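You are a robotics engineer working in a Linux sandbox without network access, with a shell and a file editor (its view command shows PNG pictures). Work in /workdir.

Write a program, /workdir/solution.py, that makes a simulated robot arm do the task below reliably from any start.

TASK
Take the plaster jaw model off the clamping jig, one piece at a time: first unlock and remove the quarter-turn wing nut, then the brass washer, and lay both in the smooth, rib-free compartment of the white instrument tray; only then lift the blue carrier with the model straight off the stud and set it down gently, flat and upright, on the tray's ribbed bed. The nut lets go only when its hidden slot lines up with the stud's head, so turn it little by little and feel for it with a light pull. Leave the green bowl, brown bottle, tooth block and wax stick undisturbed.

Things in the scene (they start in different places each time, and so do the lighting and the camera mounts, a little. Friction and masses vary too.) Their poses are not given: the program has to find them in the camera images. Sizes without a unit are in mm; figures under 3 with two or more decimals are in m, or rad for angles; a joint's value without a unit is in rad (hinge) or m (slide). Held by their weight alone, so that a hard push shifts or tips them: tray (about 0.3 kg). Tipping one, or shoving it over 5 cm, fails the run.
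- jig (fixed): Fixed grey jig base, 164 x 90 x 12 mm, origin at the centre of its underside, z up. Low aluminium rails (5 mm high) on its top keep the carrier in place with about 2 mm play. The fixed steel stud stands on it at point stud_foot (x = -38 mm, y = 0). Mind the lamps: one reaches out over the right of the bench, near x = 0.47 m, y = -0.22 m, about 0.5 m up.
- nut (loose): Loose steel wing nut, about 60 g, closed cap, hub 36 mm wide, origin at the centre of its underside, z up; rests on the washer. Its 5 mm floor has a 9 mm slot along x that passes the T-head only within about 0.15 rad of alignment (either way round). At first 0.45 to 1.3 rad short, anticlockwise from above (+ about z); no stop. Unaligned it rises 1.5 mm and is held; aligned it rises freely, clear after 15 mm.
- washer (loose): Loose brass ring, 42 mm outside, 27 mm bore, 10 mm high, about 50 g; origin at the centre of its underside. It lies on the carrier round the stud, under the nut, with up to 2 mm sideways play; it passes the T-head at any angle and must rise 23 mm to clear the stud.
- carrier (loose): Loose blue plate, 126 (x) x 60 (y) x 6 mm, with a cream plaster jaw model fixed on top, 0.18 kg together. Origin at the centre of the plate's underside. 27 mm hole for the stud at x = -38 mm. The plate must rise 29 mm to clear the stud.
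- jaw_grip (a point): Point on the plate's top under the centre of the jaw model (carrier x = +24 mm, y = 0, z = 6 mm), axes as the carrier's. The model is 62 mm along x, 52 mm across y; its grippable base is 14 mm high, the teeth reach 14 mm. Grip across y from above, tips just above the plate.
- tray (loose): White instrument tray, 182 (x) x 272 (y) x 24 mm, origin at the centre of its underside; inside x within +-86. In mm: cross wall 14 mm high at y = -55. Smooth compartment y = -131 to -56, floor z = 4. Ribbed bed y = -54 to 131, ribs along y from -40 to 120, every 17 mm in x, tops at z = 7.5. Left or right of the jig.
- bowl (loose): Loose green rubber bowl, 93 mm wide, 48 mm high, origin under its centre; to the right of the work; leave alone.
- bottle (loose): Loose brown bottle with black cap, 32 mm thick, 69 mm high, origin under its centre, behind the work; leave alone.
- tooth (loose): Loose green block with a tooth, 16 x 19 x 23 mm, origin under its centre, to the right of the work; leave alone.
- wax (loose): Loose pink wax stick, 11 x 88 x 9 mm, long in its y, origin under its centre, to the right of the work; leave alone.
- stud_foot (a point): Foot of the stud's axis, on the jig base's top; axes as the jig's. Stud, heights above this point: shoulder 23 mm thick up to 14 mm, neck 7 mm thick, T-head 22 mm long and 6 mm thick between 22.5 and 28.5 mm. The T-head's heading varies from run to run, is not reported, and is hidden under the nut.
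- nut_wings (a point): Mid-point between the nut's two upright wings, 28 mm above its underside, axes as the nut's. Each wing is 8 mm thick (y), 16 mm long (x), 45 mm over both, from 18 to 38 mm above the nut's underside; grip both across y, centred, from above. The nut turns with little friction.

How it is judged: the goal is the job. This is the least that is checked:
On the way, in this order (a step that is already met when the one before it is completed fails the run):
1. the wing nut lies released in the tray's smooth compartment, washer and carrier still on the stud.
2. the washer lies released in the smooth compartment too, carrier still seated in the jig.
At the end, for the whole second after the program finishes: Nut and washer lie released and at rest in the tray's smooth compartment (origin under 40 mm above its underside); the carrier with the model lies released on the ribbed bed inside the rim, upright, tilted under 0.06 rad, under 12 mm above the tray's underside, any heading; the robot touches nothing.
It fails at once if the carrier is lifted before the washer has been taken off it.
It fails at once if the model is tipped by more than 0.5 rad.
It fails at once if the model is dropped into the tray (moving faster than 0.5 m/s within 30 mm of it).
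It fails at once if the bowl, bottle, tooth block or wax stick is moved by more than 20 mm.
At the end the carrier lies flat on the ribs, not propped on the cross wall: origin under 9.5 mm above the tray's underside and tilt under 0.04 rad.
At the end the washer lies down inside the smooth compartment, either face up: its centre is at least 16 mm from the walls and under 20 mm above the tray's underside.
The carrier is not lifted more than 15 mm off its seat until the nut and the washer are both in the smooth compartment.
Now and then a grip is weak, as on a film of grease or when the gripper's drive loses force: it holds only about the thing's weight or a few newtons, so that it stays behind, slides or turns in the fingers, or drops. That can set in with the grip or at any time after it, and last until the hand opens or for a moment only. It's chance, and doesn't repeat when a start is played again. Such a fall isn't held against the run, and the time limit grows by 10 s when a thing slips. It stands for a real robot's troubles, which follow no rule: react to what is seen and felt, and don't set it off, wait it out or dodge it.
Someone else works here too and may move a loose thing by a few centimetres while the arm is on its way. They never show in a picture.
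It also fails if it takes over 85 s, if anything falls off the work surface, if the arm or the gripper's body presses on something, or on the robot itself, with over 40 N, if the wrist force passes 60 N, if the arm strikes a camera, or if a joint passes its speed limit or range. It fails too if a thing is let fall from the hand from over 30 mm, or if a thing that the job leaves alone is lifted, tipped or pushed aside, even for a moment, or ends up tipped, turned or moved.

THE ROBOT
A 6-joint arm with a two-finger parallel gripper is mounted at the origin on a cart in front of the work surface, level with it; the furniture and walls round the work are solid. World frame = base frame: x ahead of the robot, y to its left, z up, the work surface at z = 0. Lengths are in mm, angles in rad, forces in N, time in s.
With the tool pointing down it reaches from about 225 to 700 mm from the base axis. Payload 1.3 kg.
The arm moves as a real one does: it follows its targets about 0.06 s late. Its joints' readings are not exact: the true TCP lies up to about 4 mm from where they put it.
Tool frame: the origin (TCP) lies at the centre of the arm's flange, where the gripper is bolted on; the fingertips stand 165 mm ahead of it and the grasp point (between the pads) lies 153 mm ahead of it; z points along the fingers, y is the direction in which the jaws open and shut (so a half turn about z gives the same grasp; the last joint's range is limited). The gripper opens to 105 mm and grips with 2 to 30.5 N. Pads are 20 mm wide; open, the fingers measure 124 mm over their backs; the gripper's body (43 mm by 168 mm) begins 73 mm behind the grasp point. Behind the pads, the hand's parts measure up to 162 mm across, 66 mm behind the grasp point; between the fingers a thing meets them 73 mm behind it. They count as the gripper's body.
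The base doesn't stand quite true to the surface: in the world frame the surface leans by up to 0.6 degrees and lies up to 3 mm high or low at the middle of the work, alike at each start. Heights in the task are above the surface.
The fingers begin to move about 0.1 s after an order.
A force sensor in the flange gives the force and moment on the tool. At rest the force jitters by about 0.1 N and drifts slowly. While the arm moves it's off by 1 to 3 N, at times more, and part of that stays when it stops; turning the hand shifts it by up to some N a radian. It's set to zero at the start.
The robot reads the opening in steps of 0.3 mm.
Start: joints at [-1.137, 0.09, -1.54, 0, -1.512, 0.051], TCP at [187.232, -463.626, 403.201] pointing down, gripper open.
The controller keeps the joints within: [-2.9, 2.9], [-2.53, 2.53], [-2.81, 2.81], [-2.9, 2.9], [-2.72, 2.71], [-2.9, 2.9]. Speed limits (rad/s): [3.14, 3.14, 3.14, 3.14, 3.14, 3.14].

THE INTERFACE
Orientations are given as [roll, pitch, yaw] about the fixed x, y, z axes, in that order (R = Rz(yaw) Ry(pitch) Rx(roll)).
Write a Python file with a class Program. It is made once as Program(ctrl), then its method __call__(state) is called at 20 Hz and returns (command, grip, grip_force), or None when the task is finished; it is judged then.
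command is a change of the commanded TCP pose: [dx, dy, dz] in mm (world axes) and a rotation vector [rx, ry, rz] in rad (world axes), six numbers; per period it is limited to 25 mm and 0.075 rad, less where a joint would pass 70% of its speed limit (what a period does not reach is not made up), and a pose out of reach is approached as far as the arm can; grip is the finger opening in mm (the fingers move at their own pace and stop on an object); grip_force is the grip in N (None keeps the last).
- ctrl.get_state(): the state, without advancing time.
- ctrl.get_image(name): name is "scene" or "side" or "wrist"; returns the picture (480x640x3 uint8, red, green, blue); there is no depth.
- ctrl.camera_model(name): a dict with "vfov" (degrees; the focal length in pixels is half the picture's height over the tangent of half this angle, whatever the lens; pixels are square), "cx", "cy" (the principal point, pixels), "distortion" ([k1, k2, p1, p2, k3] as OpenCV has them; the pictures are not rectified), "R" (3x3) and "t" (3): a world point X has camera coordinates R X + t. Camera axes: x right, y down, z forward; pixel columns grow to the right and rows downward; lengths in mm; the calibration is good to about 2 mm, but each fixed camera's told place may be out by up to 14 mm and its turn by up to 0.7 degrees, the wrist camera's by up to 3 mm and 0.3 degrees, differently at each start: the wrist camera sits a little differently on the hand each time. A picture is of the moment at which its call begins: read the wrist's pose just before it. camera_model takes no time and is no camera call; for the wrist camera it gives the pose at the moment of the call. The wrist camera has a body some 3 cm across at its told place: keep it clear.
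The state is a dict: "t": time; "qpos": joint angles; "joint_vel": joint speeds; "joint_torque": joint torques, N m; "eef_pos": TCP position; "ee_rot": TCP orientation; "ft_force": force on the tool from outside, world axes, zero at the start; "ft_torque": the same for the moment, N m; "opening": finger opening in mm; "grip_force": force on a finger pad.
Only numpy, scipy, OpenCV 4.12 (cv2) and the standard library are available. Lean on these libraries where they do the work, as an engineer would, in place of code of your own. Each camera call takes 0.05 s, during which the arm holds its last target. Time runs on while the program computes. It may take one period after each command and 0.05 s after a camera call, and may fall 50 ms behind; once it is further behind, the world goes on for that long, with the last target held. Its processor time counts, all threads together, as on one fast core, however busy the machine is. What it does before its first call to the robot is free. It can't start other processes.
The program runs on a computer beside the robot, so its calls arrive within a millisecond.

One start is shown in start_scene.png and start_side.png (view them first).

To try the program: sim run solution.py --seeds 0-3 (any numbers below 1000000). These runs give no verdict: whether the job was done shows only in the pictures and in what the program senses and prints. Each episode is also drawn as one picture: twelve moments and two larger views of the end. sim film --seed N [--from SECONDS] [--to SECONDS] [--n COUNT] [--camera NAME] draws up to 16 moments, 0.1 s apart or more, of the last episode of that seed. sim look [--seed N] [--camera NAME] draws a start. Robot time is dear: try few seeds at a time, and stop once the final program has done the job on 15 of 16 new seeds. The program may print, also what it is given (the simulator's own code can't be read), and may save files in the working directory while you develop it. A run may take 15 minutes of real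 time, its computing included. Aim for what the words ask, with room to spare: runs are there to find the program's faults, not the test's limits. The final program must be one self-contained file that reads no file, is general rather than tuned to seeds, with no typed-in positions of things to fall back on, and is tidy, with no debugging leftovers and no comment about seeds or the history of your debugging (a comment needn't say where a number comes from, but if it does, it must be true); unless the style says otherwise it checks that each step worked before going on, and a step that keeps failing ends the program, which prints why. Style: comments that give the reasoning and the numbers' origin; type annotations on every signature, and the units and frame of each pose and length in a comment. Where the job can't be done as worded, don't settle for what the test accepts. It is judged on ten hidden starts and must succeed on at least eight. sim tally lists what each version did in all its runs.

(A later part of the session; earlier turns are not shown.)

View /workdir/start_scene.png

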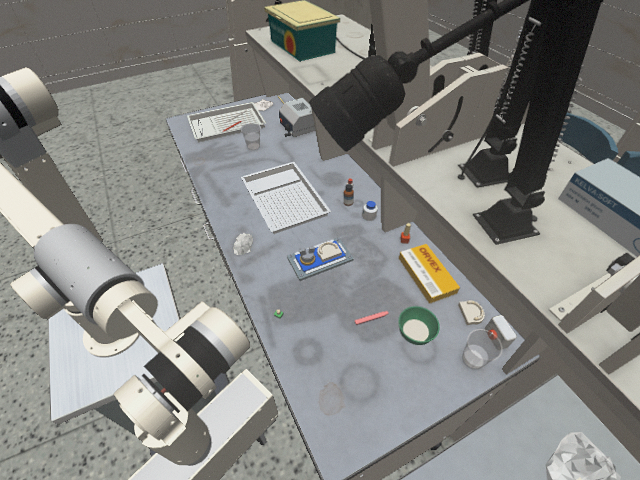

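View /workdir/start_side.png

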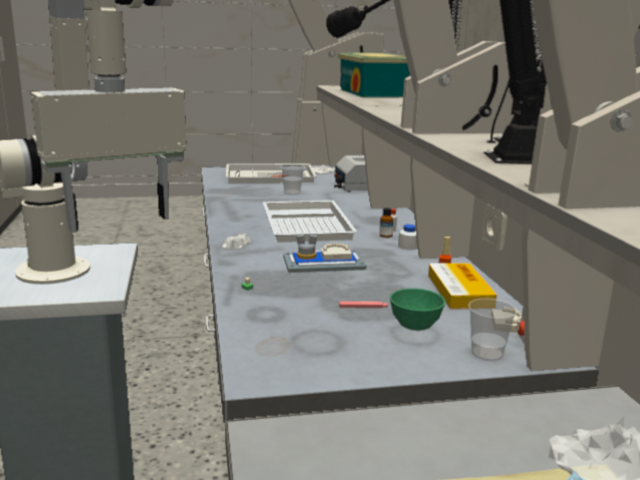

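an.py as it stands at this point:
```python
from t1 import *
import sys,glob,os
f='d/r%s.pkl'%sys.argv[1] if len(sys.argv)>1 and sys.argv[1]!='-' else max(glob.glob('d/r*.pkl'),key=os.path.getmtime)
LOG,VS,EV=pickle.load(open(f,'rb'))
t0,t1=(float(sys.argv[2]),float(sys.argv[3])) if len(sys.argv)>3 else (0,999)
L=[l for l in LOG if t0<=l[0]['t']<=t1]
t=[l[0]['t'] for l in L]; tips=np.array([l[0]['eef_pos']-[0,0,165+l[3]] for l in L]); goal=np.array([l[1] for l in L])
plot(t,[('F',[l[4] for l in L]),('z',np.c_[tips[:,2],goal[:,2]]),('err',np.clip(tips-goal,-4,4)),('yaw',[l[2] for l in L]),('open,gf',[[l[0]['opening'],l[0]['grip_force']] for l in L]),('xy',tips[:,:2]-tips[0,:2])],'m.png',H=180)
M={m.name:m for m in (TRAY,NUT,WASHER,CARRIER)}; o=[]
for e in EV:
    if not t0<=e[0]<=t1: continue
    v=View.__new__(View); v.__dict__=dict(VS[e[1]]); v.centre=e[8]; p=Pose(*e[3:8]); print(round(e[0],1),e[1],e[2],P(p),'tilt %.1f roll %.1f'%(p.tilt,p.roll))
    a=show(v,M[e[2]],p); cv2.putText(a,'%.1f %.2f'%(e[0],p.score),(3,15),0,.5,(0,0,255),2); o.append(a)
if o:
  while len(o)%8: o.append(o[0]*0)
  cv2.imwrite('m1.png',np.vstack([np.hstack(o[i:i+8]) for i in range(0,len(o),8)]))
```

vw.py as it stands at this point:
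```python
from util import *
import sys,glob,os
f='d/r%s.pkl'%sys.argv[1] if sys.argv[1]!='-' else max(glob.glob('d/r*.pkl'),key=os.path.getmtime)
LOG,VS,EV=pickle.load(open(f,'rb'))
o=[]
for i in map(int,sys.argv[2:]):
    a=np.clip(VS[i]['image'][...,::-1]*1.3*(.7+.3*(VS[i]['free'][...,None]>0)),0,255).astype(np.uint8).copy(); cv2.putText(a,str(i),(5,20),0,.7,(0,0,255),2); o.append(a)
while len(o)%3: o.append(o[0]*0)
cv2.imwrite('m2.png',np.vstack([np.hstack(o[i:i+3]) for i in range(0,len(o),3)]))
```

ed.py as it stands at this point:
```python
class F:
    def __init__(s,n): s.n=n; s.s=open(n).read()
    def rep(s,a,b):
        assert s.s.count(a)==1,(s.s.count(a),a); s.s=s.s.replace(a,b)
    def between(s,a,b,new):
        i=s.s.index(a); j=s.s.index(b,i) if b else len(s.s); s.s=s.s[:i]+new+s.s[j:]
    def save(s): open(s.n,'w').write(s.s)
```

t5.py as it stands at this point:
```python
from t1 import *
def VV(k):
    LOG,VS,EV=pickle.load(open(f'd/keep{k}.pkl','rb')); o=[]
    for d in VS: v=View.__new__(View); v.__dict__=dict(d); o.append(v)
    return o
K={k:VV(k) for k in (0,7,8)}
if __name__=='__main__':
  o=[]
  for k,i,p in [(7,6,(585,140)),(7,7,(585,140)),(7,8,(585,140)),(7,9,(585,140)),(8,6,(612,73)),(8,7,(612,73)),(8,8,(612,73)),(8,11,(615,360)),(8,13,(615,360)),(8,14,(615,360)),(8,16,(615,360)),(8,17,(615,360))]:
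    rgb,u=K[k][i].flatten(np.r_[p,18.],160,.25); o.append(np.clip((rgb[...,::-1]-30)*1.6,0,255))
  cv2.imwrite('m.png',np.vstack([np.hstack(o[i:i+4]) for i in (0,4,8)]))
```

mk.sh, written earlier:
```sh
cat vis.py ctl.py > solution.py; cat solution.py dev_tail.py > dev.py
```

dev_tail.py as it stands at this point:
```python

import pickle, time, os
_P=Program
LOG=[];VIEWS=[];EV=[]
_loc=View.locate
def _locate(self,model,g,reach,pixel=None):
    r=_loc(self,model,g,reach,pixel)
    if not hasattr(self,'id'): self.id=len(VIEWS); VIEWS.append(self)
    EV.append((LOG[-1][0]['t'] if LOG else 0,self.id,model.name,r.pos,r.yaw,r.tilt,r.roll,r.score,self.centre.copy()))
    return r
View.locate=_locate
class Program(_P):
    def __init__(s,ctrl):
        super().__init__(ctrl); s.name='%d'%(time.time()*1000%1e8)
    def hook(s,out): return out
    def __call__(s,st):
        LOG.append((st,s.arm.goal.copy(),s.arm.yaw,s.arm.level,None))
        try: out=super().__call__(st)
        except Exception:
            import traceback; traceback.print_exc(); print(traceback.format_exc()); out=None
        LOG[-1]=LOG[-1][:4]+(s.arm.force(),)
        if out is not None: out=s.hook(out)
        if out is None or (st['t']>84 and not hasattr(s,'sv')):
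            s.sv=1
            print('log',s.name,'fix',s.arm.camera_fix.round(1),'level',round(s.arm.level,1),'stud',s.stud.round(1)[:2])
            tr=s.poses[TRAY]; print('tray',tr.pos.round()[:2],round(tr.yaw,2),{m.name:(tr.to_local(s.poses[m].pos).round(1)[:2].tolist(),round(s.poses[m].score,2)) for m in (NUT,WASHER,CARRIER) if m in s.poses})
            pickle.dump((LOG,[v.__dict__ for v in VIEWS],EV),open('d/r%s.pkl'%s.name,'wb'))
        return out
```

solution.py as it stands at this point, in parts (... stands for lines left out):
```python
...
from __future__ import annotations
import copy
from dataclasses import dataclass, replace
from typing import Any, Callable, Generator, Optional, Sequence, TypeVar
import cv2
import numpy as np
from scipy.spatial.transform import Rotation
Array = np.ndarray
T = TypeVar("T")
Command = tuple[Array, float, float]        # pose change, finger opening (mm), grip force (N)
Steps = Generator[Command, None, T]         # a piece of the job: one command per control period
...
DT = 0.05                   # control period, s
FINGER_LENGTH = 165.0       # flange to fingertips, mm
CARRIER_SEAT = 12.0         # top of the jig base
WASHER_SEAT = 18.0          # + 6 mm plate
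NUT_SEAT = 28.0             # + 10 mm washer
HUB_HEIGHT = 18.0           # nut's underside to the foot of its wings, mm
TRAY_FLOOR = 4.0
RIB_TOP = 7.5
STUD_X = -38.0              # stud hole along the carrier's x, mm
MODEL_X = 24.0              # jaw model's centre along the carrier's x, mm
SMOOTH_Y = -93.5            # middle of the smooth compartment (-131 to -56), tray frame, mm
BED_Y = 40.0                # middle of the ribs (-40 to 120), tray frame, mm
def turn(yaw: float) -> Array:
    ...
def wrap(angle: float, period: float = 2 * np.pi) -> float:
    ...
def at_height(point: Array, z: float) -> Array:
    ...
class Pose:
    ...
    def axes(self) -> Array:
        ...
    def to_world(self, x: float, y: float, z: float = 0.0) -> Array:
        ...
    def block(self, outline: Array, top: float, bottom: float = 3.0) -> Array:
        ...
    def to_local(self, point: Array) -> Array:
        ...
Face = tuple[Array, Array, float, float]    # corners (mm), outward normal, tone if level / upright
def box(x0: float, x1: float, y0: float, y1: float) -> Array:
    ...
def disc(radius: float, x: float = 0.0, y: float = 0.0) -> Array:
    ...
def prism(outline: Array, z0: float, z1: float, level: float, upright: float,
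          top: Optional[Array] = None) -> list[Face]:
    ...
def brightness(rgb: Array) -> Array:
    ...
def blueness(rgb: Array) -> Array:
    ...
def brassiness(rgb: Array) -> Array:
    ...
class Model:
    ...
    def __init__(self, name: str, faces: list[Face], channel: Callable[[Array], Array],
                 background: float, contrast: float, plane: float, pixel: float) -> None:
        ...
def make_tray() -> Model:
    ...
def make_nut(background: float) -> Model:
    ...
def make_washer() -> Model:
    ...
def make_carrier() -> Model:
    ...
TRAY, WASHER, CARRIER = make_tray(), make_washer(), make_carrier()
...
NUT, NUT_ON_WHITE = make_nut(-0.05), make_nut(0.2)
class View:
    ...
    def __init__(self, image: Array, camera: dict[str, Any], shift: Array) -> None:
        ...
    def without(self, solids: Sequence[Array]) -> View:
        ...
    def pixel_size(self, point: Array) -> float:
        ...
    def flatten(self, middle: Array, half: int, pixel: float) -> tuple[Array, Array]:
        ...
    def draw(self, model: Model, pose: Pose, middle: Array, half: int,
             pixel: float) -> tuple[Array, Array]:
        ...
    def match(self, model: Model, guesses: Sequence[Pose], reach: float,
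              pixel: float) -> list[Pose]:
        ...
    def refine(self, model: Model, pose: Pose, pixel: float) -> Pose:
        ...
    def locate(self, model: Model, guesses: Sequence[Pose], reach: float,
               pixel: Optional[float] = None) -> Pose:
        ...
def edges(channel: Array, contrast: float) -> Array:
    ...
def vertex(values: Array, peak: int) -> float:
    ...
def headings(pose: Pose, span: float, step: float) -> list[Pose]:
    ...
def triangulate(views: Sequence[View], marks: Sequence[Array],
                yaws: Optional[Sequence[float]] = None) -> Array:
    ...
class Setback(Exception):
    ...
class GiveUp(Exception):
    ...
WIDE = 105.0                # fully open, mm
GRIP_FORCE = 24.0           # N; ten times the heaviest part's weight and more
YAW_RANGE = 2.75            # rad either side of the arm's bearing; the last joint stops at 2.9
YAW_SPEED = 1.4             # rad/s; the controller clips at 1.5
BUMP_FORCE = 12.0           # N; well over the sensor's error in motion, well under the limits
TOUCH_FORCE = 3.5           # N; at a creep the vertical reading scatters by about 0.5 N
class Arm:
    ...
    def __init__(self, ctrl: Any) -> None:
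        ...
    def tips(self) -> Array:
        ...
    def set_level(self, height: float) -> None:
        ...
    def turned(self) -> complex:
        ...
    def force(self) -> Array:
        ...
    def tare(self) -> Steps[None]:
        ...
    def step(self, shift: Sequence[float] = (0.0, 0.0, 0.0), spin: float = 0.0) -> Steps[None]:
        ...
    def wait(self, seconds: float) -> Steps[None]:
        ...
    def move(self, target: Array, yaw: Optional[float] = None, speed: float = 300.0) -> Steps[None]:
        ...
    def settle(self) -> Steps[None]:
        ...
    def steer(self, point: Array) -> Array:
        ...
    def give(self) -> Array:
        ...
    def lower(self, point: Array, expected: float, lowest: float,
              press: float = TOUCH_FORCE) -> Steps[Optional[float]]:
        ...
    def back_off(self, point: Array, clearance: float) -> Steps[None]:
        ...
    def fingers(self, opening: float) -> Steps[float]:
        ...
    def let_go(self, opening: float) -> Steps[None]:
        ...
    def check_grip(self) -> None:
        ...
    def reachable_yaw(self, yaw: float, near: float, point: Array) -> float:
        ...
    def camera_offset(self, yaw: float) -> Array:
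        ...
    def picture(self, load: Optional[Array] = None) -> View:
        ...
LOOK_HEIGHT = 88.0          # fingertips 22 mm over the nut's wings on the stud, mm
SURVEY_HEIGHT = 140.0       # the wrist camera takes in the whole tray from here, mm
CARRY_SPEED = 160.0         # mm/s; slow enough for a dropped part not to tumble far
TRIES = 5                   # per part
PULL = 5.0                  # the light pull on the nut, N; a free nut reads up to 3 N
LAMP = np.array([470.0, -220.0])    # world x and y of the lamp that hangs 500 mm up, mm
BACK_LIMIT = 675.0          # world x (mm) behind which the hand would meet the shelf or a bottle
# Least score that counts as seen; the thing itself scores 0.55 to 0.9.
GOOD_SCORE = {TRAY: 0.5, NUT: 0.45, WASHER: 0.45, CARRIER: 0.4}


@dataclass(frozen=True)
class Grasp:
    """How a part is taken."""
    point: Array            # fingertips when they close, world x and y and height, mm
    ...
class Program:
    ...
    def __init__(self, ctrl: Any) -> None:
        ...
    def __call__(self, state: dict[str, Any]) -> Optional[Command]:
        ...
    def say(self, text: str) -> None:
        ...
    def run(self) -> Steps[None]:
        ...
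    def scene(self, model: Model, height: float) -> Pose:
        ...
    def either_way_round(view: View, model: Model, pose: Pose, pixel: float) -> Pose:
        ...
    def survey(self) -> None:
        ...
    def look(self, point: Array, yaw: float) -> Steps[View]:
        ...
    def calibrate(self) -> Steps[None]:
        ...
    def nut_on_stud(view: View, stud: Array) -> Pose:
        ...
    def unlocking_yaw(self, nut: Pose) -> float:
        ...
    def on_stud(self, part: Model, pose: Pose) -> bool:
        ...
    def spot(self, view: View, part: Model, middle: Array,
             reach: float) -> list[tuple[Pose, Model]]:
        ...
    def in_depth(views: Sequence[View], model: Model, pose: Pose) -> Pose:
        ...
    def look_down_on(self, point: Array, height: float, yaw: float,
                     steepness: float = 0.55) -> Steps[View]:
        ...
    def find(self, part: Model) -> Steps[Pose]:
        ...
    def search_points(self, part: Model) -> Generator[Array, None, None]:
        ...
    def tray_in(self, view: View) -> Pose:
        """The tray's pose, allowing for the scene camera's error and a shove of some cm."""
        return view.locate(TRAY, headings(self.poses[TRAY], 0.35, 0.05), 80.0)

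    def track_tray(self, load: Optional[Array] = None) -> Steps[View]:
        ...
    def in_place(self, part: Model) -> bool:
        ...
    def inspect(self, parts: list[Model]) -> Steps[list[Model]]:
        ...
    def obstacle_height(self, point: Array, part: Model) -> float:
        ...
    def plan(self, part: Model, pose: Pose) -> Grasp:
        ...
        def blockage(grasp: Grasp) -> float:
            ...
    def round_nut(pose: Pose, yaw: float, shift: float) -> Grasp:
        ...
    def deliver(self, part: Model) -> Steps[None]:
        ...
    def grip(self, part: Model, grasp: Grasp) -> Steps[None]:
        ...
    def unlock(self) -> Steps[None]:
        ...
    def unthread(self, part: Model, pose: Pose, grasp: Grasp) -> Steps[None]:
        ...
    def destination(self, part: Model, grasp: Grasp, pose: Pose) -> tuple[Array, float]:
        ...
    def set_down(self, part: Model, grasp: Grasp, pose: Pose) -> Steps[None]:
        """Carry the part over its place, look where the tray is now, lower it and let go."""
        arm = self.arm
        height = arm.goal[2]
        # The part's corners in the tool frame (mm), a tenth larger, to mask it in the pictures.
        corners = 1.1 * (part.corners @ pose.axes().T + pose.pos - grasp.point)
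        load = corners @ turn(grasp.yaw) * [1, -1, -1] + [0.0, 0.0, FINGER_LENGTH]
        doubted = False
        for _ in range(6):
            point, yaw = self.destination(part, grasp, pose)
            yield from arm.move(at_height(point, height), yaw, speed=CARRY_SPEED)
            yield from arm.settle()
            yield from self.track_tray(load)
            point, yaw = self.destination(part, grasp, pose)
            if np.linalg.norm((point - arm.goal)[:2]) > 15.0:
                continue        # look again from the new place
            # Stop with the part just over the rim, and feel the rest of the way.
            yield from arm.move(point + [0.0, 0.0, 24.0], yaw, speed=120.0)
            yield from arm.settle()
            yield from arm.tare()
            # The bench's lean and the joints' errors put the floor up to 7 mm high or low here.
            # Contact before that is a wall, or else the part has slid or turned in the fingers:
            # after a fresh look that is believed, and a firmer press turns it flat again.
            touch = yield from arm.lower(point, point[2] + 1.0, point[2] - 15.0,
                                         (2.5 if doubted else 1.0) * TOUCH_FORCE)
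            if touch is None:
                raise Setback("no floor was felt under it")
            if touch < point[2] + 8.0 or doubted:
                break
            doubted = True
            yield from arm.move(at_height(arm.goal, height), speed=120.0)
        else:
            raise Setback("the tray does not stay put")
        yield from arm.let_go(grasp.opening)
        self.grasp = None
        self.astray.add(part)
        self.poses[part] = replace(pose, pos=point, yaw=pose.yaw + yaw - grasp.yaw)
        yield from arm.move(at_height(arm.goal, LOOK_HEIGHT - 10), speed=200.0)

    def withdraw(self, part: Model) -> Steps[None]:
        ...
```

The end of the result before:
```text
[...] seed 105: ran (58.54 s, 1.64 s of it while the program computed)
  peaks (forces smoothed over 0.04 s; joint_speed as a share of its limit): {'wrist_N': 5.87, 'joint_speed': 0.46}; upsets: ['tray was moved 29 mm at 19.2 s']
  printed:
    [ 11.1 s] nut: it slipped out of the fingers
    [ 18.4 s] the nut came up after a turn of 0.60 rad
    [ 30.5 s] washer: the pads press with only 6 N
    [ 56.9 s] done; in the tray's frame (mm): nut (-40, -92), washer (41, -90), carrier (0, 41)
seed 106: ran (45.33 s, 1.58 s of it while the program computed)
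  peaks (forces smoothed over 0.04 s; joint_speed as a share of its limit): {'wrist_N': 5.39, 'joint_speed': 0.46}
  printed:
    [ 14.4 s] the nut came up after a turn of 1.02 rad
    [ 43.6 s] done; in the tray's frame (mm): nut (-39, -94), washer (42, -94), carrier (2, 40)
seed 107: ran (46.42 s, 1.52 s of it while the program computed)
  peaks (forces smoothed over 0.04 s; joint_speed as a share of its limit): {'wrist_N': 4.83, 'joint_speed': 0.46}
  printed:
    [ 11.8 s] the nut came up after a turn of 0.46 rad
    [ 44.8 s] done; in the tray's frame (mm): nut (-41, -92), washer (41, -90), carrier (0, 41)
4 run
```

```bash
cd /workdir; sed 's/st\[.t.\]>84/st["t"]>41/; s/if out is not None: out=s.hook(out)/if st["t"]>41: out=None/' dev.py > dev2.py; sim run dev2.py --seeds 102; python3 an.py - 12 41; python3 vw.py - 10 11 12 13 14 15
```

View /workdir/m2.png

```text
seed 102: ran (42.31 s, 2.36 s of it while the program computed)
  peaks (forces smoothed over 0.04 s; joint_speed as a share of its limit): {'wrist_N': 5.5, 'joint_speed': 0.44}; upsets: ['tray was moved 26 mm at 13.4 s']
  printed:
    [ 12.8 s] the nut came up after a turn of 0.44 rad
    [ 40.3 s] washer: the tray does not stay put
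    log 16083702 fix [-0.7 -0.5 -0.3] level 0.2 stud [497.7 -31.3]
    tray [531. 261.] 3.17 {'nut': ([-39.3, -93.4], 0.91), 'washer': ([12.5, -37.6], 0.75), 'carrier': ([4.9, 296.3], 0.57)}
seed 102 drawn, picture: /workdir/pics/film_32_102.png
1 run
15.9 6 tray [534.438 261.433   0.   ] yaw 3.176 s 0.58 tilt 0.0 roll 0.0
16.3 7 tray [534.011 261.889   0.   ] yaw 3.175 s 0.67 tilt 0.0 roll 0.0
20.6 8 tray [532.392 262.881   0.   ] yaw 3.165 s 0.65 tilt 0.0 roll 0.0
20.6 8 nut [567.517 355.692   4.   ] yaw 0.033 s 0.91 tilt 0.0 roll 0.0
22.5 9 washer [496.971 -31.683  18.   ] yaw 0.000 s 0.75 tilt 0.0 roll 0.0
28.8 10 tray [530.969 261.314   0.   ] yaw 3.169 s 0.47 tilt 0.0 roll 0.0
29.7 11 tray [531.072 261.188   0.   ] yaw 3.172 s 0.69 tilt 0.0 roll 0.0
31.0 12 tray [530.644 261.339   0.   ] yaw 3.171 s 0.47 tilt 0.0 roll 0.0
31.9 13 tray [531.002 261.074   0.   ] yaw 3.173 s 0.69 tilt 0.0 roll 0.0
33.1 14 tray [530.656 261.335   0.   ] yaw 3.172 s 0.47 tilt 0.0 roll 0.0
34.0 15 tray [530.981 261.038   0.   ] yaw 3.173 s 0.69 tilt 0.0 roll 0.0
35.2 16 tray [530.657 261.334   0.   ] yaw 3.172 s 0.47 tilt 0.0 roll 0.0
36.0 17 tray [531.08  261.082   0.   ] yaw 3.172 s 0.69 tilt 0.0 roll 0.0
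37.3 18 tray [530.644 261.345   0.   ] yaw 3.172 s 0.47 tilt 0.0 roll 0.0
38.2 19 tray [530.997 261.083   0.   ] yaw 3.173 s 0.69 tilt 0.0 roll 0.0
39.4 20 tray [530.656 261.334   0.   ] yaw 3.173 s 0.47 tilt 0.0 roll 0.0
40.3 21 tray [531.085 261.096   0.   ] yaw 3.172 s 0.69 tilt 0.0 roll 0.0
```

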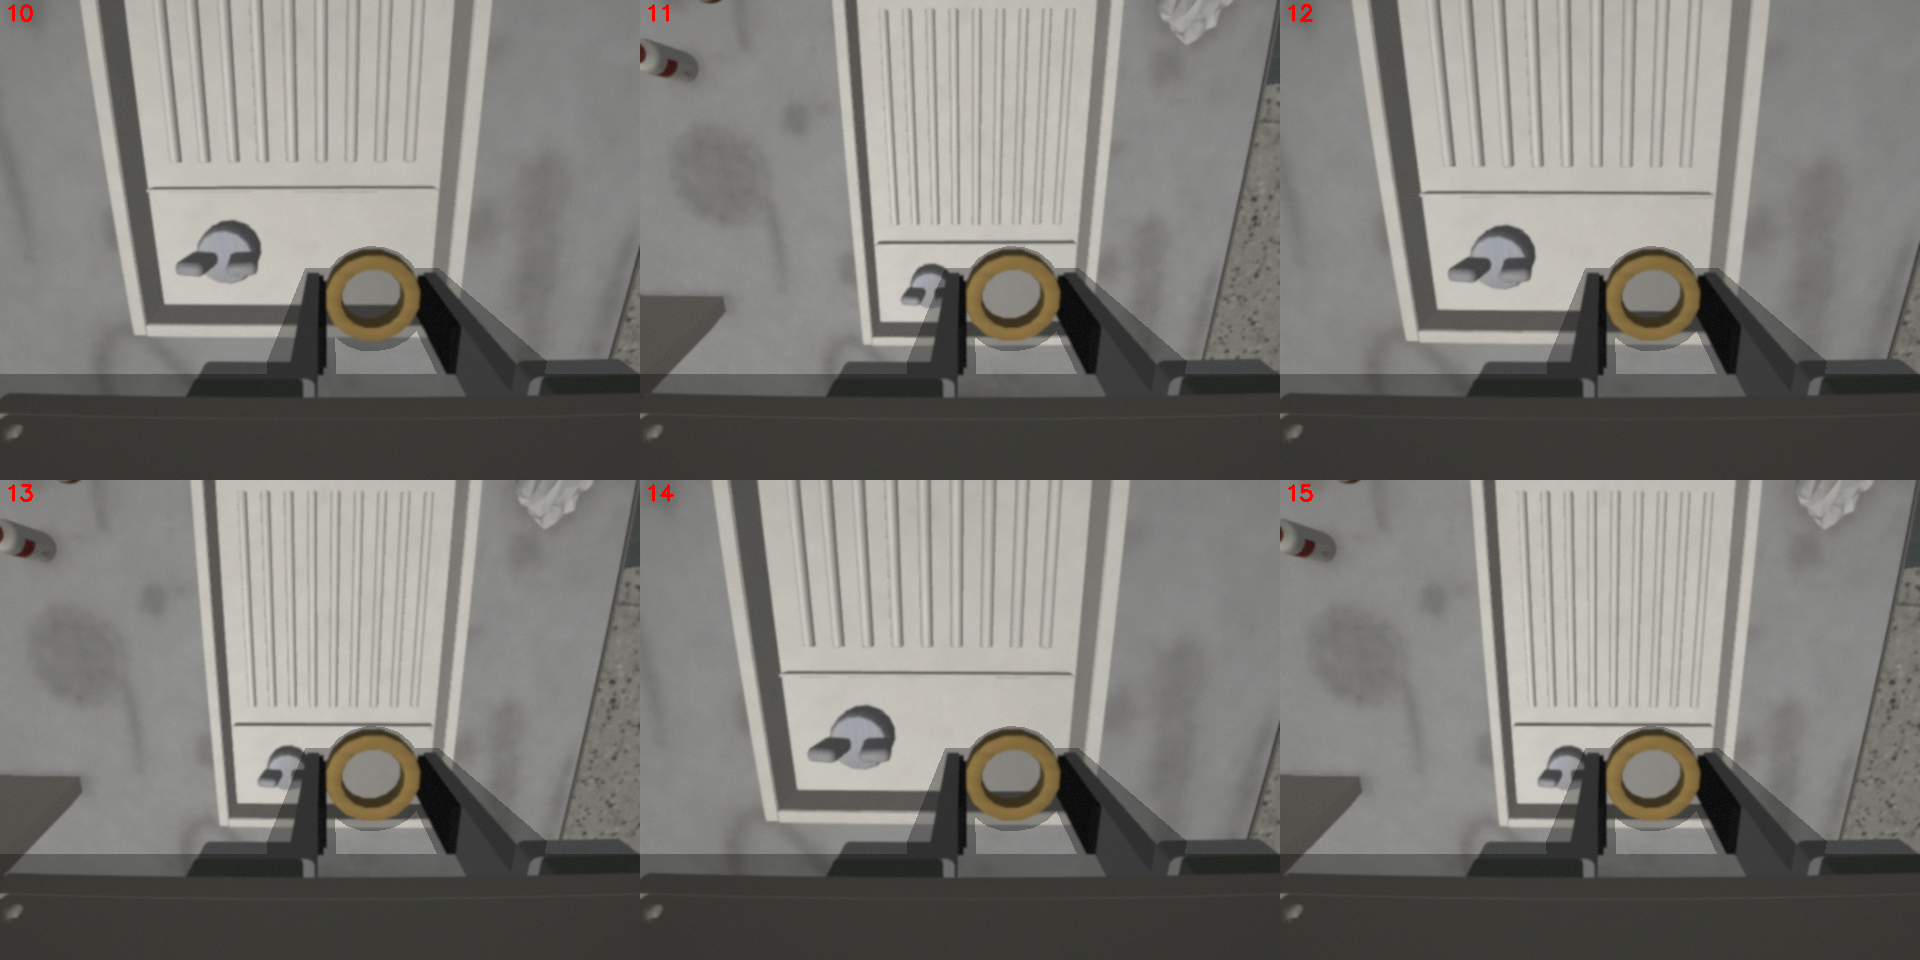

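```bash
cd /workdir; python3 - <<'E'
from ed import F
f=F('ctl.py')
f.rep('''        return view.locate(TRAY, headings(self.poses[TRAY], 0.35, 0.05), 80.0)
''','''        pose = view.locate(TRAY, headings(self.poses[TRAY], 0.35, 0.05), 80.0)
        # The bench's lean and the joints' errors put it some mm higher or lower than the jig,
        # which shows in its apparent size.
        return max((view.refine(TRAY, replace(pose, pos=at_height(pose.pos, z)), TRAY.pixel)
                    for z in (-9.0, -6.0, -3.0, 0.0, 3.0, 6.0)), key=lambda p: p.score)
''')
f.rep("TRAY: 0.5,","TRAY: 0.42,")
f.rep('''            point, yaw = self.destination(part, grasp, pose)
            yield from arm.move(at_height(point, height), yaw, speed=CARRY_SPEED)
''','''            aim, yaw = self.destination(part, grasp, pose)
            yield from arm.move(at_height(aim, height), yaw, speed=CARRY_SPEED)
''')
f.rep('''            if np.linalg.norm((point - arm.goal)[:2]) > 15.0:
                continue        # look again from the new place
''','''            if np.linalg.norm((point - aim)[:2]) > 15.0:
                continue        # look again from the new place
            if arm.goal[2] > height + 1.0:      # it had to go up to see the tray
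                yield from arm.move(at_height(point, height), yaw, speed=CARRY_SPEED)
''')
f.rep("# The bench's lean and the joints' errors put the floor up to 7 mm high or low here.","# The floor's height, judged from the picture, is good to a few mm.")
f.rep("# Contact before that is a wall","# Earlier contact is a wall")
f.save()
E
cat > t9.py <<'E'
from t5 import *
import glob
exec(open('ctl.py').read())
for f in ['16083702','14527965','14598037','14598055','14598097','14598474','15707006','15707019','15138905']:
    LOG,VS,EV=pickle.load(open(f'd/r{f}.pkl','rb')); p=Program.__new__(Program); out=[]
    for e in [e for e in EV if e[2]=='tray' and e[0]>5][:7]:
        v=View.__new__(View); v.__dict__=dict(VS[e[1]]); p.poses={TRAY:Pose(e[3],e[4])}; t0=time.process_time(); t=p.tray_in(v); out.append('%.2f>%.2f z%d'%(e[7],t.score,t.pos[2]))
    rel=[(round(l[0]['eef_pos'][2]-165-l[3],1)) for l,m in zip(LOG,LOG[1:]) if l[0]['grip_force']>10 and m[0]['grip_force']<10]
    print(f,out,round(time.process_time()-t0,2),np.array(rel))
E
python3 t9.py
```

```text
16083702 ['0.58>0.68 z-6', '0.67>0.76 z-6', '0.65>0.83 z-3', '0.47>0.79 z-6', '0.69>0.82 z-3', '0.47>0.80 z-6', '0.69>0.81 z-3'] 0.42 [23.1]
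14527965 ['0.74>0.78 z-3', '0.73>0.75 z-6', '0.80>0.83 z-3', '0.64>0.83 z-3', '0.80>0.83 z-3', '0.64>0.78 z-3', '0.73>0.81 z-3'] 0.31 [22.4  1.1 13.6]
14598037 ['0.77>0.75 z0', '0.80>0.77 z0', '0.87>0.86 z0', '0.85>0.84 z0', '0.85>0.84 z0', '0.81>0.81 z0', '0.81>0.81 z0'] 0.35 [49.9 26.3 19.6  5.9 18.1]
14598055 ['0.67>0.82 z-6', '0.65>0.86 z-3', '0.50>0.82 z-6', '0.64>0.85 z-3', '0.53>0.76 z-6', '0.58>0.81 z-3'] 0.33 [50.1 22.4  1.3 13.7]
14598097 ['0.79>0.76 z0', '0.89>0.89 z0', '0.81>0.81 z0', '0.88>0.87 z0', '0.79>0.79 z0', '0.83>0.83 z0'] 0.4 [26.3 49.4  9.7 18.1]
14598474 ['0.68>0.66 z0', '0.80>0.79 z0', '0.87>0.86 z0', '0.85>0.85 z0', '0.85>0.85 z0', '0.81>0.81 z0', '0.82>0.82 z0'] 0.32 [20.4  1.1 13.6]
15707006 ['0.60>0.78 z-3', '0.66>0.71 z-6', '0.71>0.75 z-3', '0.61>0.75 z-3', '0.57>0.74 z-3', '0.70>0.74 z-3', '0.57>0.74 z-3'] 0.31 [50.3 77.5 22.8 62.6  3.9 64.8]
15707019 ['0.85>0.88 z3', '0.84>0.84 z0', '0.80>0.85 z3', '0.84>0.84 z0', '0.82>0.81 z0', '0.79>0.84 z3', '0.74>0.80 z3'] 0.37 [82.3  9.1 61.2  8.  65.7]
15138905 ['0.55>0.64 z-6', '0.69>0.78 z-6', '0.69>0.87 z-3', '0.56>0.80 z-3', '0.69>0.86 z-3', '0.69>0.83 z-3', '0.58>0.79 z-3'] 0.33 [21.8  1.4 70.6 12. ]
```

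```bash
cd /workdir; sh mk.sh; awk 'length>100{print FILENAME": "FNR}' solution.py; sim run solution.py --seeds 102 | grep -v drawn; sim run solution.py --seeds 200-203 | grep -v drawn; sim run solution.py --seeds 204-207 | grep -v drawn
```

```text
seed 102: ran (47.72 s, 2.72 s of it while the program computed)
  peaks (forces smoothed over 0.04 s; joint_speed as a share of its limit): {'wrist_N': 5.18, 'joint_speed': 0.46}; upsets: ['tray was moved 26 mm at 13.4 s']
  printed:
    [ 12.7 s] the nut came up after a turn of 0.44 rad
    [ 45.9 s] done; in the tray's frame (mm): nut (-38, -93), washer (41, -93), carrier (2, 41)
1 run
seed 200: ran (47.06 s, 2.51 s of it while the program computed)
  peaks (forces smoothed over 0.04 s; joint_speed as a share of its limit): {'wrist_N': 5.82, 'joint_speed': 0.46}
  printed:
    [ 12.5 s] the nut came up after a turn of 0.60 rad
    [ 45.2 s] done; in the tray's frame (mm): nut (-41, -93), washer (42, -92), carrier (1, 41)
seed 201: ran (49.08 s, 2.78 s of it while the program computed)
  peaks (forces smoothed over 0.04 s; joint_speed as a share of its limit): {'wrist_N': 5.48, 'joint_speed': 0.46}
  printed:
    [ 13.1 s] the nut came up after a turn of 0.82 rad
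    [ 47.3 s] done; in the tray's frame (mm): nut (-40, -93), washer (41, -92), carrier (1, 41)
seed 202: ran (50.09 s, 2.89 s of it while the program computed)
  peaks (forces smoothed over 0.04 s; joint_speed as a share of its limit): {'wrist_N': 5.09, 'joint_speed': 0.46}
  printed:
    [ 14.3 s] the nut came up after a turn of 1.06 rad
    [ 48.2 s] done; in the tray's frame (mm): nut (-39, -93), washer (42, -92), carrier (1, 41)
seed 203: ran (49.46 s, 2.76 s of it while the program computed)
  peaks (forces smoothed over 0.04 s; joint_speed as a share of its limit): {'wrist_N': 5.59, 'joint_speed': 0.45}; upsets: ['tray was moved 23 mm at 14.7 s']
  printed:
    [ 13.6 s] the nut came up after a turn of 0.86 rad
    [ 47.6 s] done; in the tray's frame (mm): nut (-39, -92), washer (41, -92), carrier (2, 41)
4 run
seed 204: ran (47.13 s, 2.48 s of it while the program computed)
  peaks (forces smoothed over 0.04 s; joint_speed as a share of its limit): {'wrist_N': 5.66, 'joint_speed': 0.46}
  printed:
    [ 13.0 s] the nut came up after a turn of 0.72 rad
    [ 45.3 s] done; in the tray's frame (mm): nut (-40, -93), washer (41, -92), carrier (1, 41)
seed 205: ran (53.73 s, 2.83 s of it while the program computed)
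  peaks (forces smoothed over 0.04 s; joint_speed as a share of its limit): {'wrist_N': 7.36, 'joint_speed': 0.46}; upsets: ['tray was moved 21 mm at 18.5 s']
  printed:
    [  9.8 s] nut: the pads press with only 5 N
    [ 17.7 s] the nut came up after a turn of 0.44 rad
    [ 51.9 s] done; in the tray's frame (mm): nut (-40, -93), washer (41, -93), carrier (0, 41)
seed 206: ran (49.52 s, 2.82 s of it while the program computed)
  peaks (forces smoothed over 0.04 s; joint_speed as a share of its limit): {'wrist_N': 5.62, 'joint_speed': 0.46}; upsets: ['tray was moved 22 mm at 14.7 s']
  printed:
    [ 13.7 s] the nut came up after a turn of 0.70 rad
    [ 47.7 s] done; in the tray's frame (mm): nut (-38, -93), washer (42, -93), carrier (1, 41)
seed 207: ran (48.03 s, 2.52 s of it while the program computed)
  peaks (forces smoothed over 0.04 s; joint_speed as a share of its limit): {'wrist_N': 5.01, 'joint_speed': 0.45}; upsets: ['tray was moved 16 mm at 12.8 s']
  printed:
    [ 12.3 s] the nut came up after a turn of 0.62 rad
    [ 46.2 s] done; in the tray's frame (mm): nut (-39, -92), washer (42, -92), carrier (1, 41)
4 run
```

```bash
cd /workdir; sim run solution.py --seeds 208-211 | grep -v drawn; sim run solution.py --seeds 212-215 | grep -v drawn; python3 -c "
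import cv2,numpy as np,glob,os
L=[cv2.resize(cv2.imread(max(glob.glob(f'pics/film_*_{n}.png'),key=os.path.getmtime))[675:],(960,360)) for n in range(200,216)]
for k in (0,1): cv2.imwrite(f'm{k}.png',np.vstack([np.hstack(L[8*k+i:8*k+i+2]) for i in range(0,8,2)]))"; sim tally
```

View /workdir/m0.png

View /workdir/m1.png

```text
seed 208: ran (53.84 s, 2.74 s of it while the program computed)
  peaks (forces smoothed over 0.04 s; joint_speed as a share of its limit): {'wrist_N': 5.06, 'joint_speed': 0.46}
  printed:
    [ 10.4 s] the nut came up after a turn of 0.00 rad
    [ 10.5 s] nut: it slipped out of the fingers
    [ 17.2 s] the nut came up after a turn of 0.42 rad
    [ 52.0 s] done; in the tray's frame (mm): nut (-41, -94), washer (41, -91), carrier (-0, 40)
seed 209: ran (45.13 s, 2.78 s of it while the program computed)
  peaks (forces smoothed over 0.04 s; joint_speed as a share of its limit): {'wrist_N': 6.13, 'joint_speed': 0.46}
  printed:
    [ 12.9 s] the nut came up after a turn of 0.44 rad
    [ 43.3 s] done; in the tray's frame (mm): nut (-42, -94), washer (42, -94), carrier (2, 40)
seed 210: ran (53.32 s, 2.92 s of it while the program computed)
  peaks (forces smoothed over 0.04 s; joint_speed as a share of its limit): {'wrist_N': 6.21, 'joint_speed': 0.46}; upsets: ['tray was moved 23 mm at 21.5 s']
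  printed:
    [ 11.5 s] nut: the pads press with only 10 N
    [ 20.6 s] the nut came up after a turn of 0.78 rad
    [ 51.4 s] done; in the tray's frame (mm): nut (-38, -94), washer (42, -93), carrier (2, 40)
seed 211: ran (49.27 s, 2.72 s of it while the program computed)
  peaks (forces smoothed over 0.04 s; joint_speed as a share of its limit): {'wrist_N': 5.84, 'joint_speed': 0.45}; upsets: ['tray was moved 22 mm at 13.8 s']
  printed:
    [ 12.7 s] the nut came up after a turn of 0.60 rad
    [ 47.4 s] done; in the tray's frame (mm): nut (-38, -93), washer (41, -92), carrier (1, 41)
4 run
seed 212: ran (45.88 s, 2.68 s of it while the program computed)
  peaks (forces smoothed over 0.04 s; joint_speed as a share of its limit): {'wrist_N': 5.38, 'joint_speed': 0.46}
  printed:
    [ 14.3 s] the nut came up after a turn of 0.92 rad
    [ 44.0 s] done; in the tray's frame (mm): nut (-40, -94), washer (42, -94), carrier (1, 40)
seed 213: ran (44.77 s, 2.52 s of it while the program computed)
  peaks (forces smoothed over 0.04 s; joint_speed as a share of its limit): {'wrist_N': 5.51, 'joint_speed': 0.46}
  printed:
    [ 12.7 s] the nut came up after a turn of 0.26 rad
    [ 42.9 s] done; in the tray's frame (mm): nut (-40, -94), washer (42, -94), carrier (2, 40)
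seed 214: ran (49.48 s, 2.83 s of it while the program computed)
  peaks (forces smoothed over 0.04 s; joint_speed as a share of its limit): {'wrist_N': 5.52, 'joint_speed': 0.45}; upsets: ['tray was moved 24 mm at 14.2 s']
  printed:
    [ 13.4 s] the nut came up after a turn of 0.44 rad
    [ 47.6 s] done; in the tray's frame (mm): nut (-39, -93), washer (41, -92), carrier (1, 41)
seed 215: ran (54.44 s, 2.69 s of it while the program computed)
  peaks (forces smoothed over 0.04 s; joint_speed as a share of its limit): {'wrist_N': 6.32, 'joint_speed': 0.46}; upsets: ['tray was moved 25 mm at 18.7 s']
  printed:
    [  9.1 s] nut: the pads press with only 2 N
    [ 18.1 s] the nut came up after a turn of 0.78 rad
    [ 52.6 s] done; in the tray's frame (mm): nut (-40, -93), washer (41, -92), carrier (1, 41)
4 run
versions 1-6: 10 runs
version 7, drop.py: 2 runs, on seeds 7-8; peak wrist force 6 N, highest fall 40 mm, largest shift of a thing to be left alone 0 mm
version 8, drop.py: 2 runs, on seeds 7-8; peak wrist force 24 N, highest fall 39 mm, largest shift of a thing to be left alone 0 mm
version 9, drop.py: 1 runs, on seeds 9; peak wrist force 6 N, highest fall 31 mm, largest shift of a thing to be left alone 0 mm
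version 10, drop.py: 1 runs, on seeds 10; peak wrist force 5 N, highest fall 38 mm, largest shift of a thing to be left alone 0 mm
version 11, drop.py: 1 runs, on seeds 7; peak wrist force 6 N, highest fall 20 mm, largest shift of a thing to be left alone 0 mm
version 12, drop.py: 1 runs, on seeds 8; peak wrist force 6 N, highest fall 37 mm, largest shift of a thing to be left alone 0 mm
version 13, drop.py: 2 runs, on seeds 11-12; peak wrist force 6 N, highest fall 38 mm, largest shift of a thing to be left alone 0 mm
version 14, drop.py: 1 runs, on seeds 8; peak wrist force 6 N, highest fall 38 mm, largest shift of a thing to be left alone 0 mm
version 15, drop.py: 2 runs, on seeds 11-12; peak wrist force 6 N, highest fall 45 mm, largest shift of a thing to be left alone 0 mm
version 16, solution.py: 8 runs, on seeds 100-107; peak wrist force 6 N, highest fall 0 mm, largest shift of a thing to be left alone 0 mm
version 17, dev2.py: 1 runs, on seeds 102; peak wrist force 6 N, highest fall 0 mm, largest shift of a thing to be left alone 0 mm
version 18, solution.py as it stands: 17 runs, on seeds 102,200-215; peak wrist force 7 N, highest fall 0 mm, largest shift of a thing to be left alone 0 mm
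```

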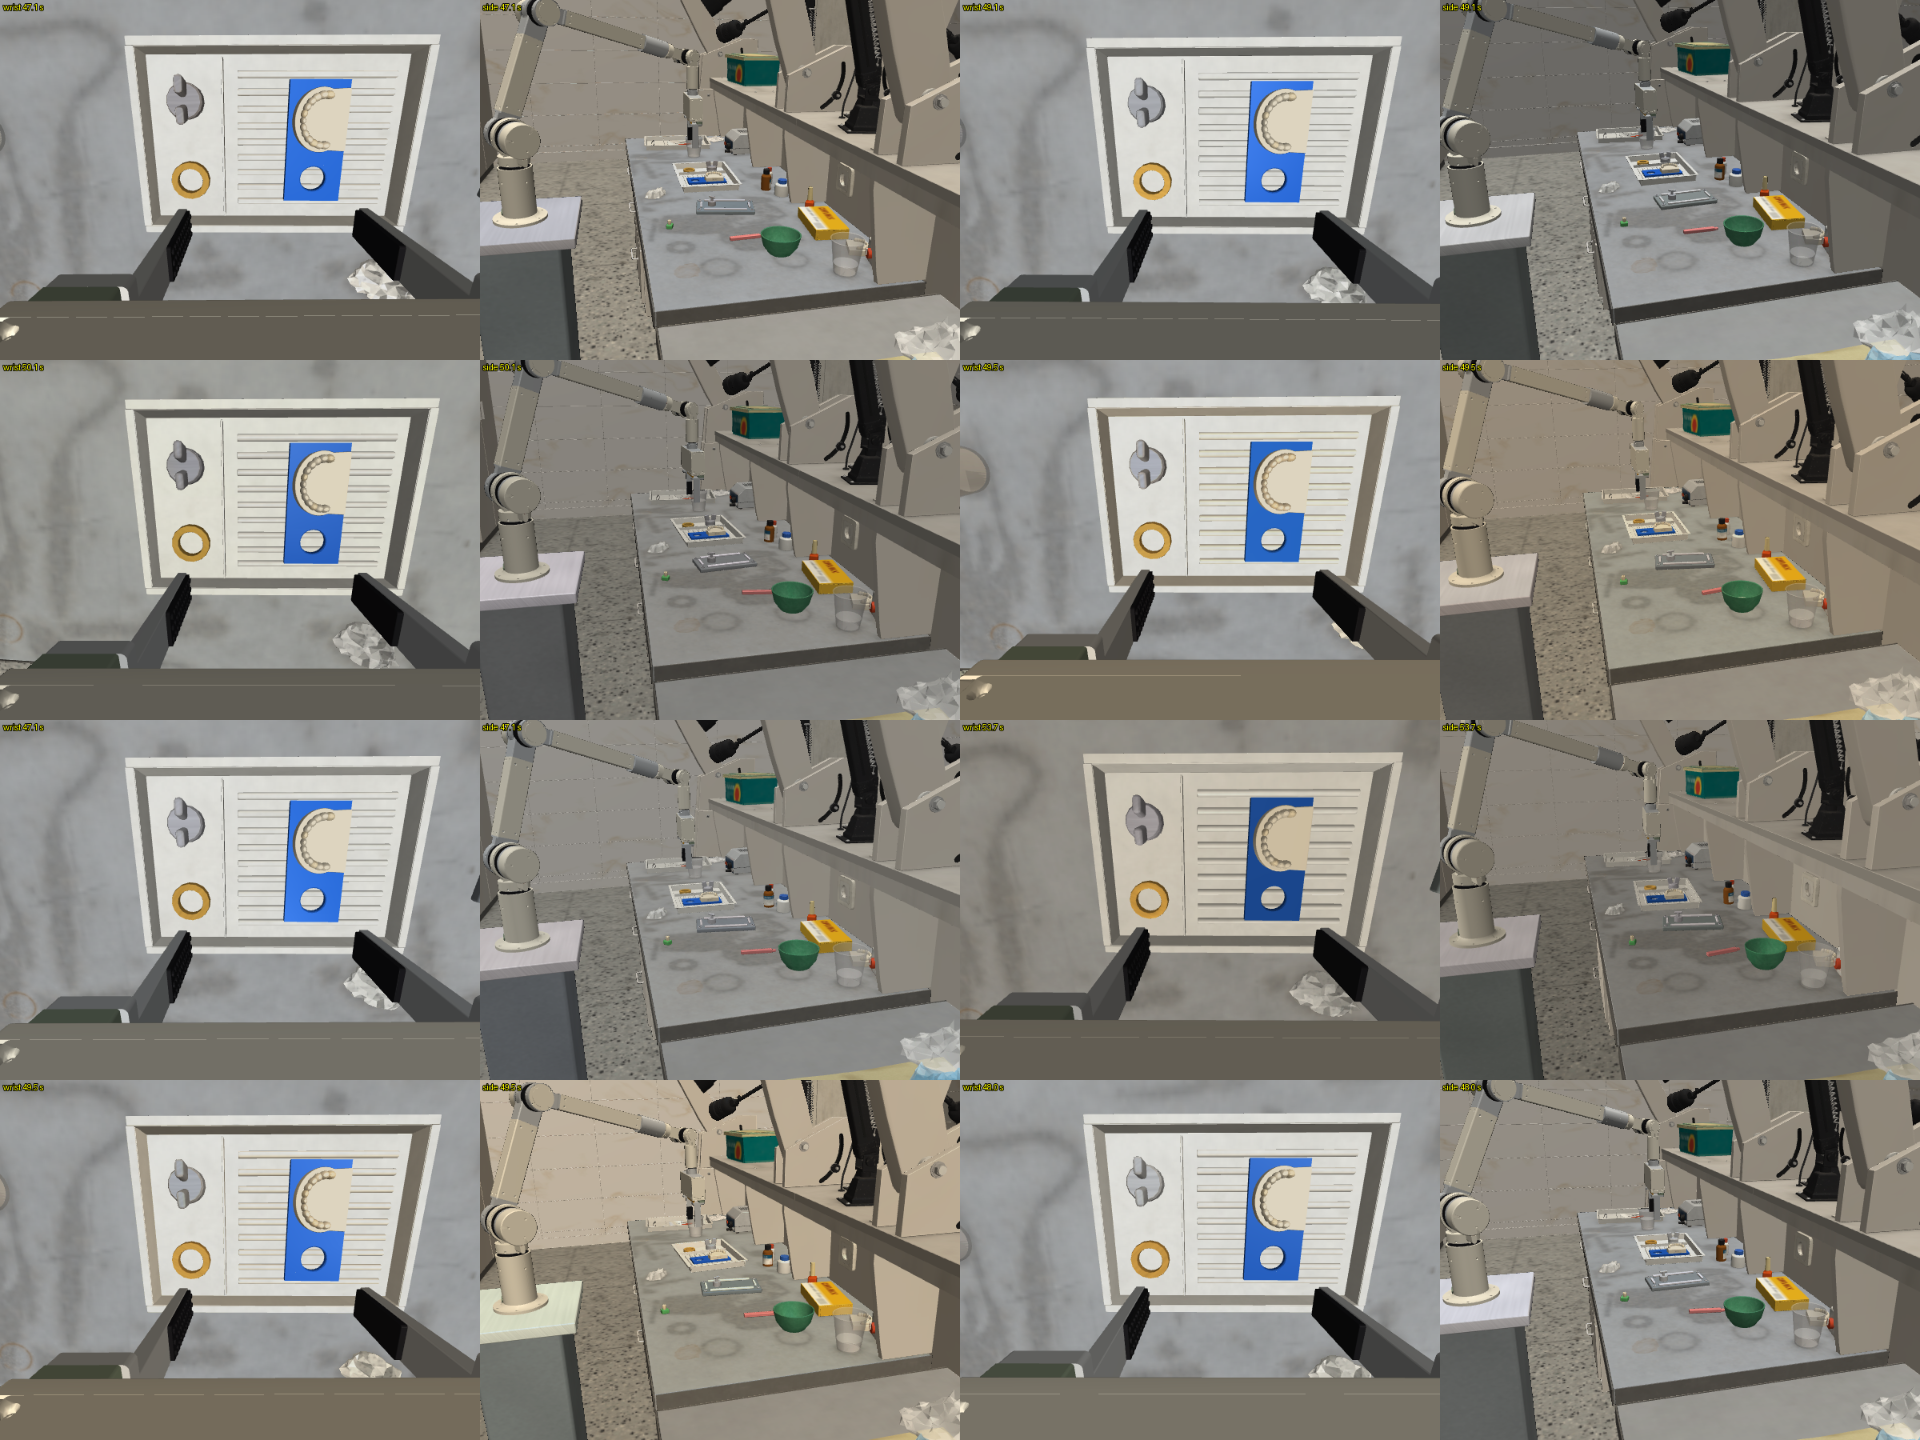

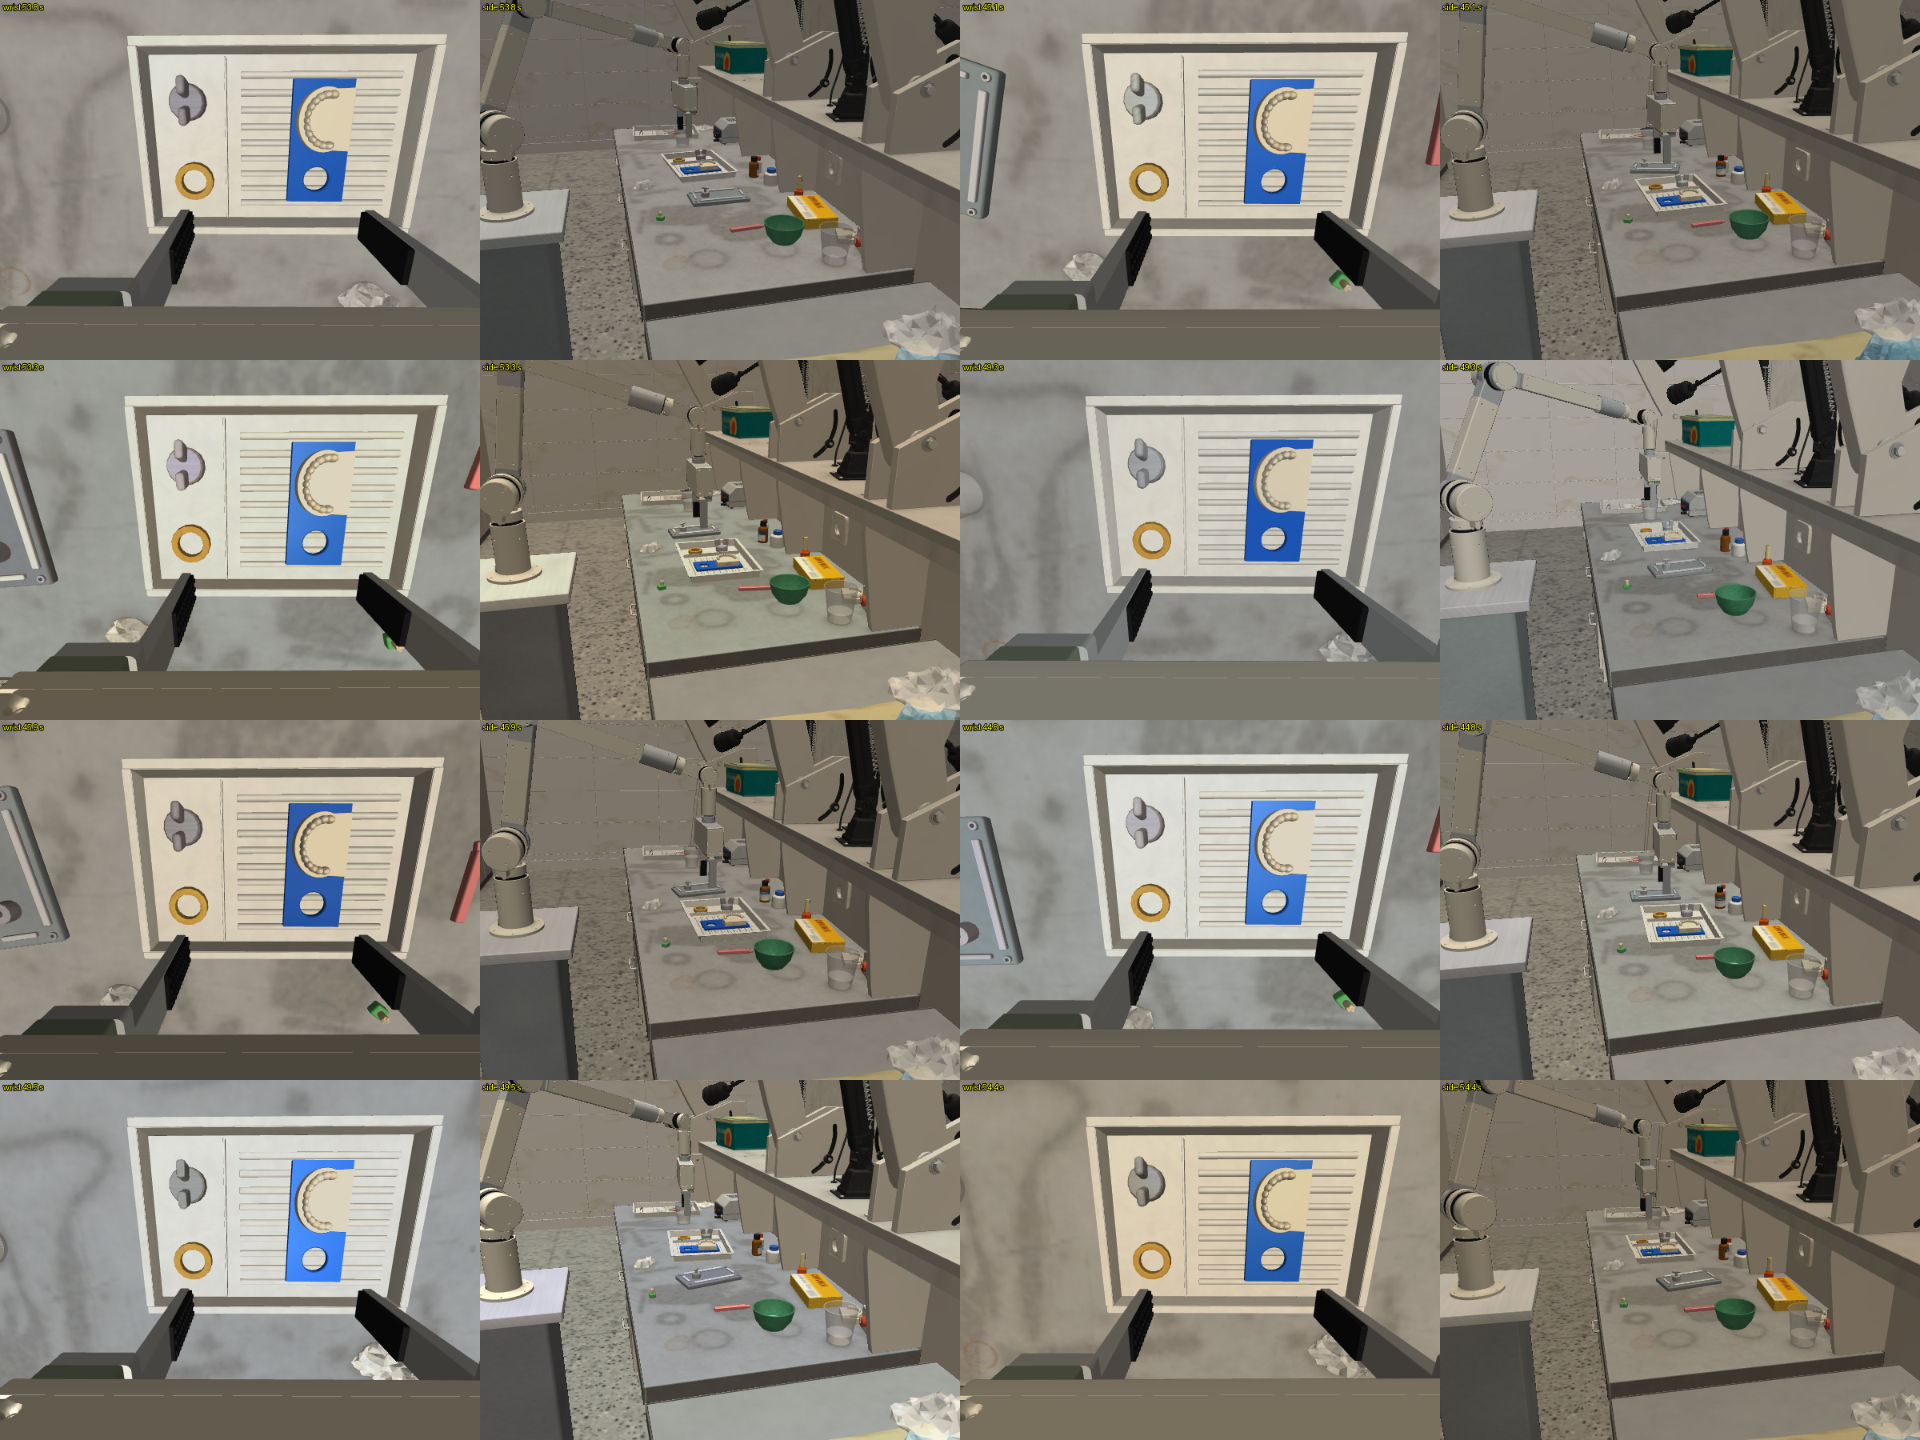

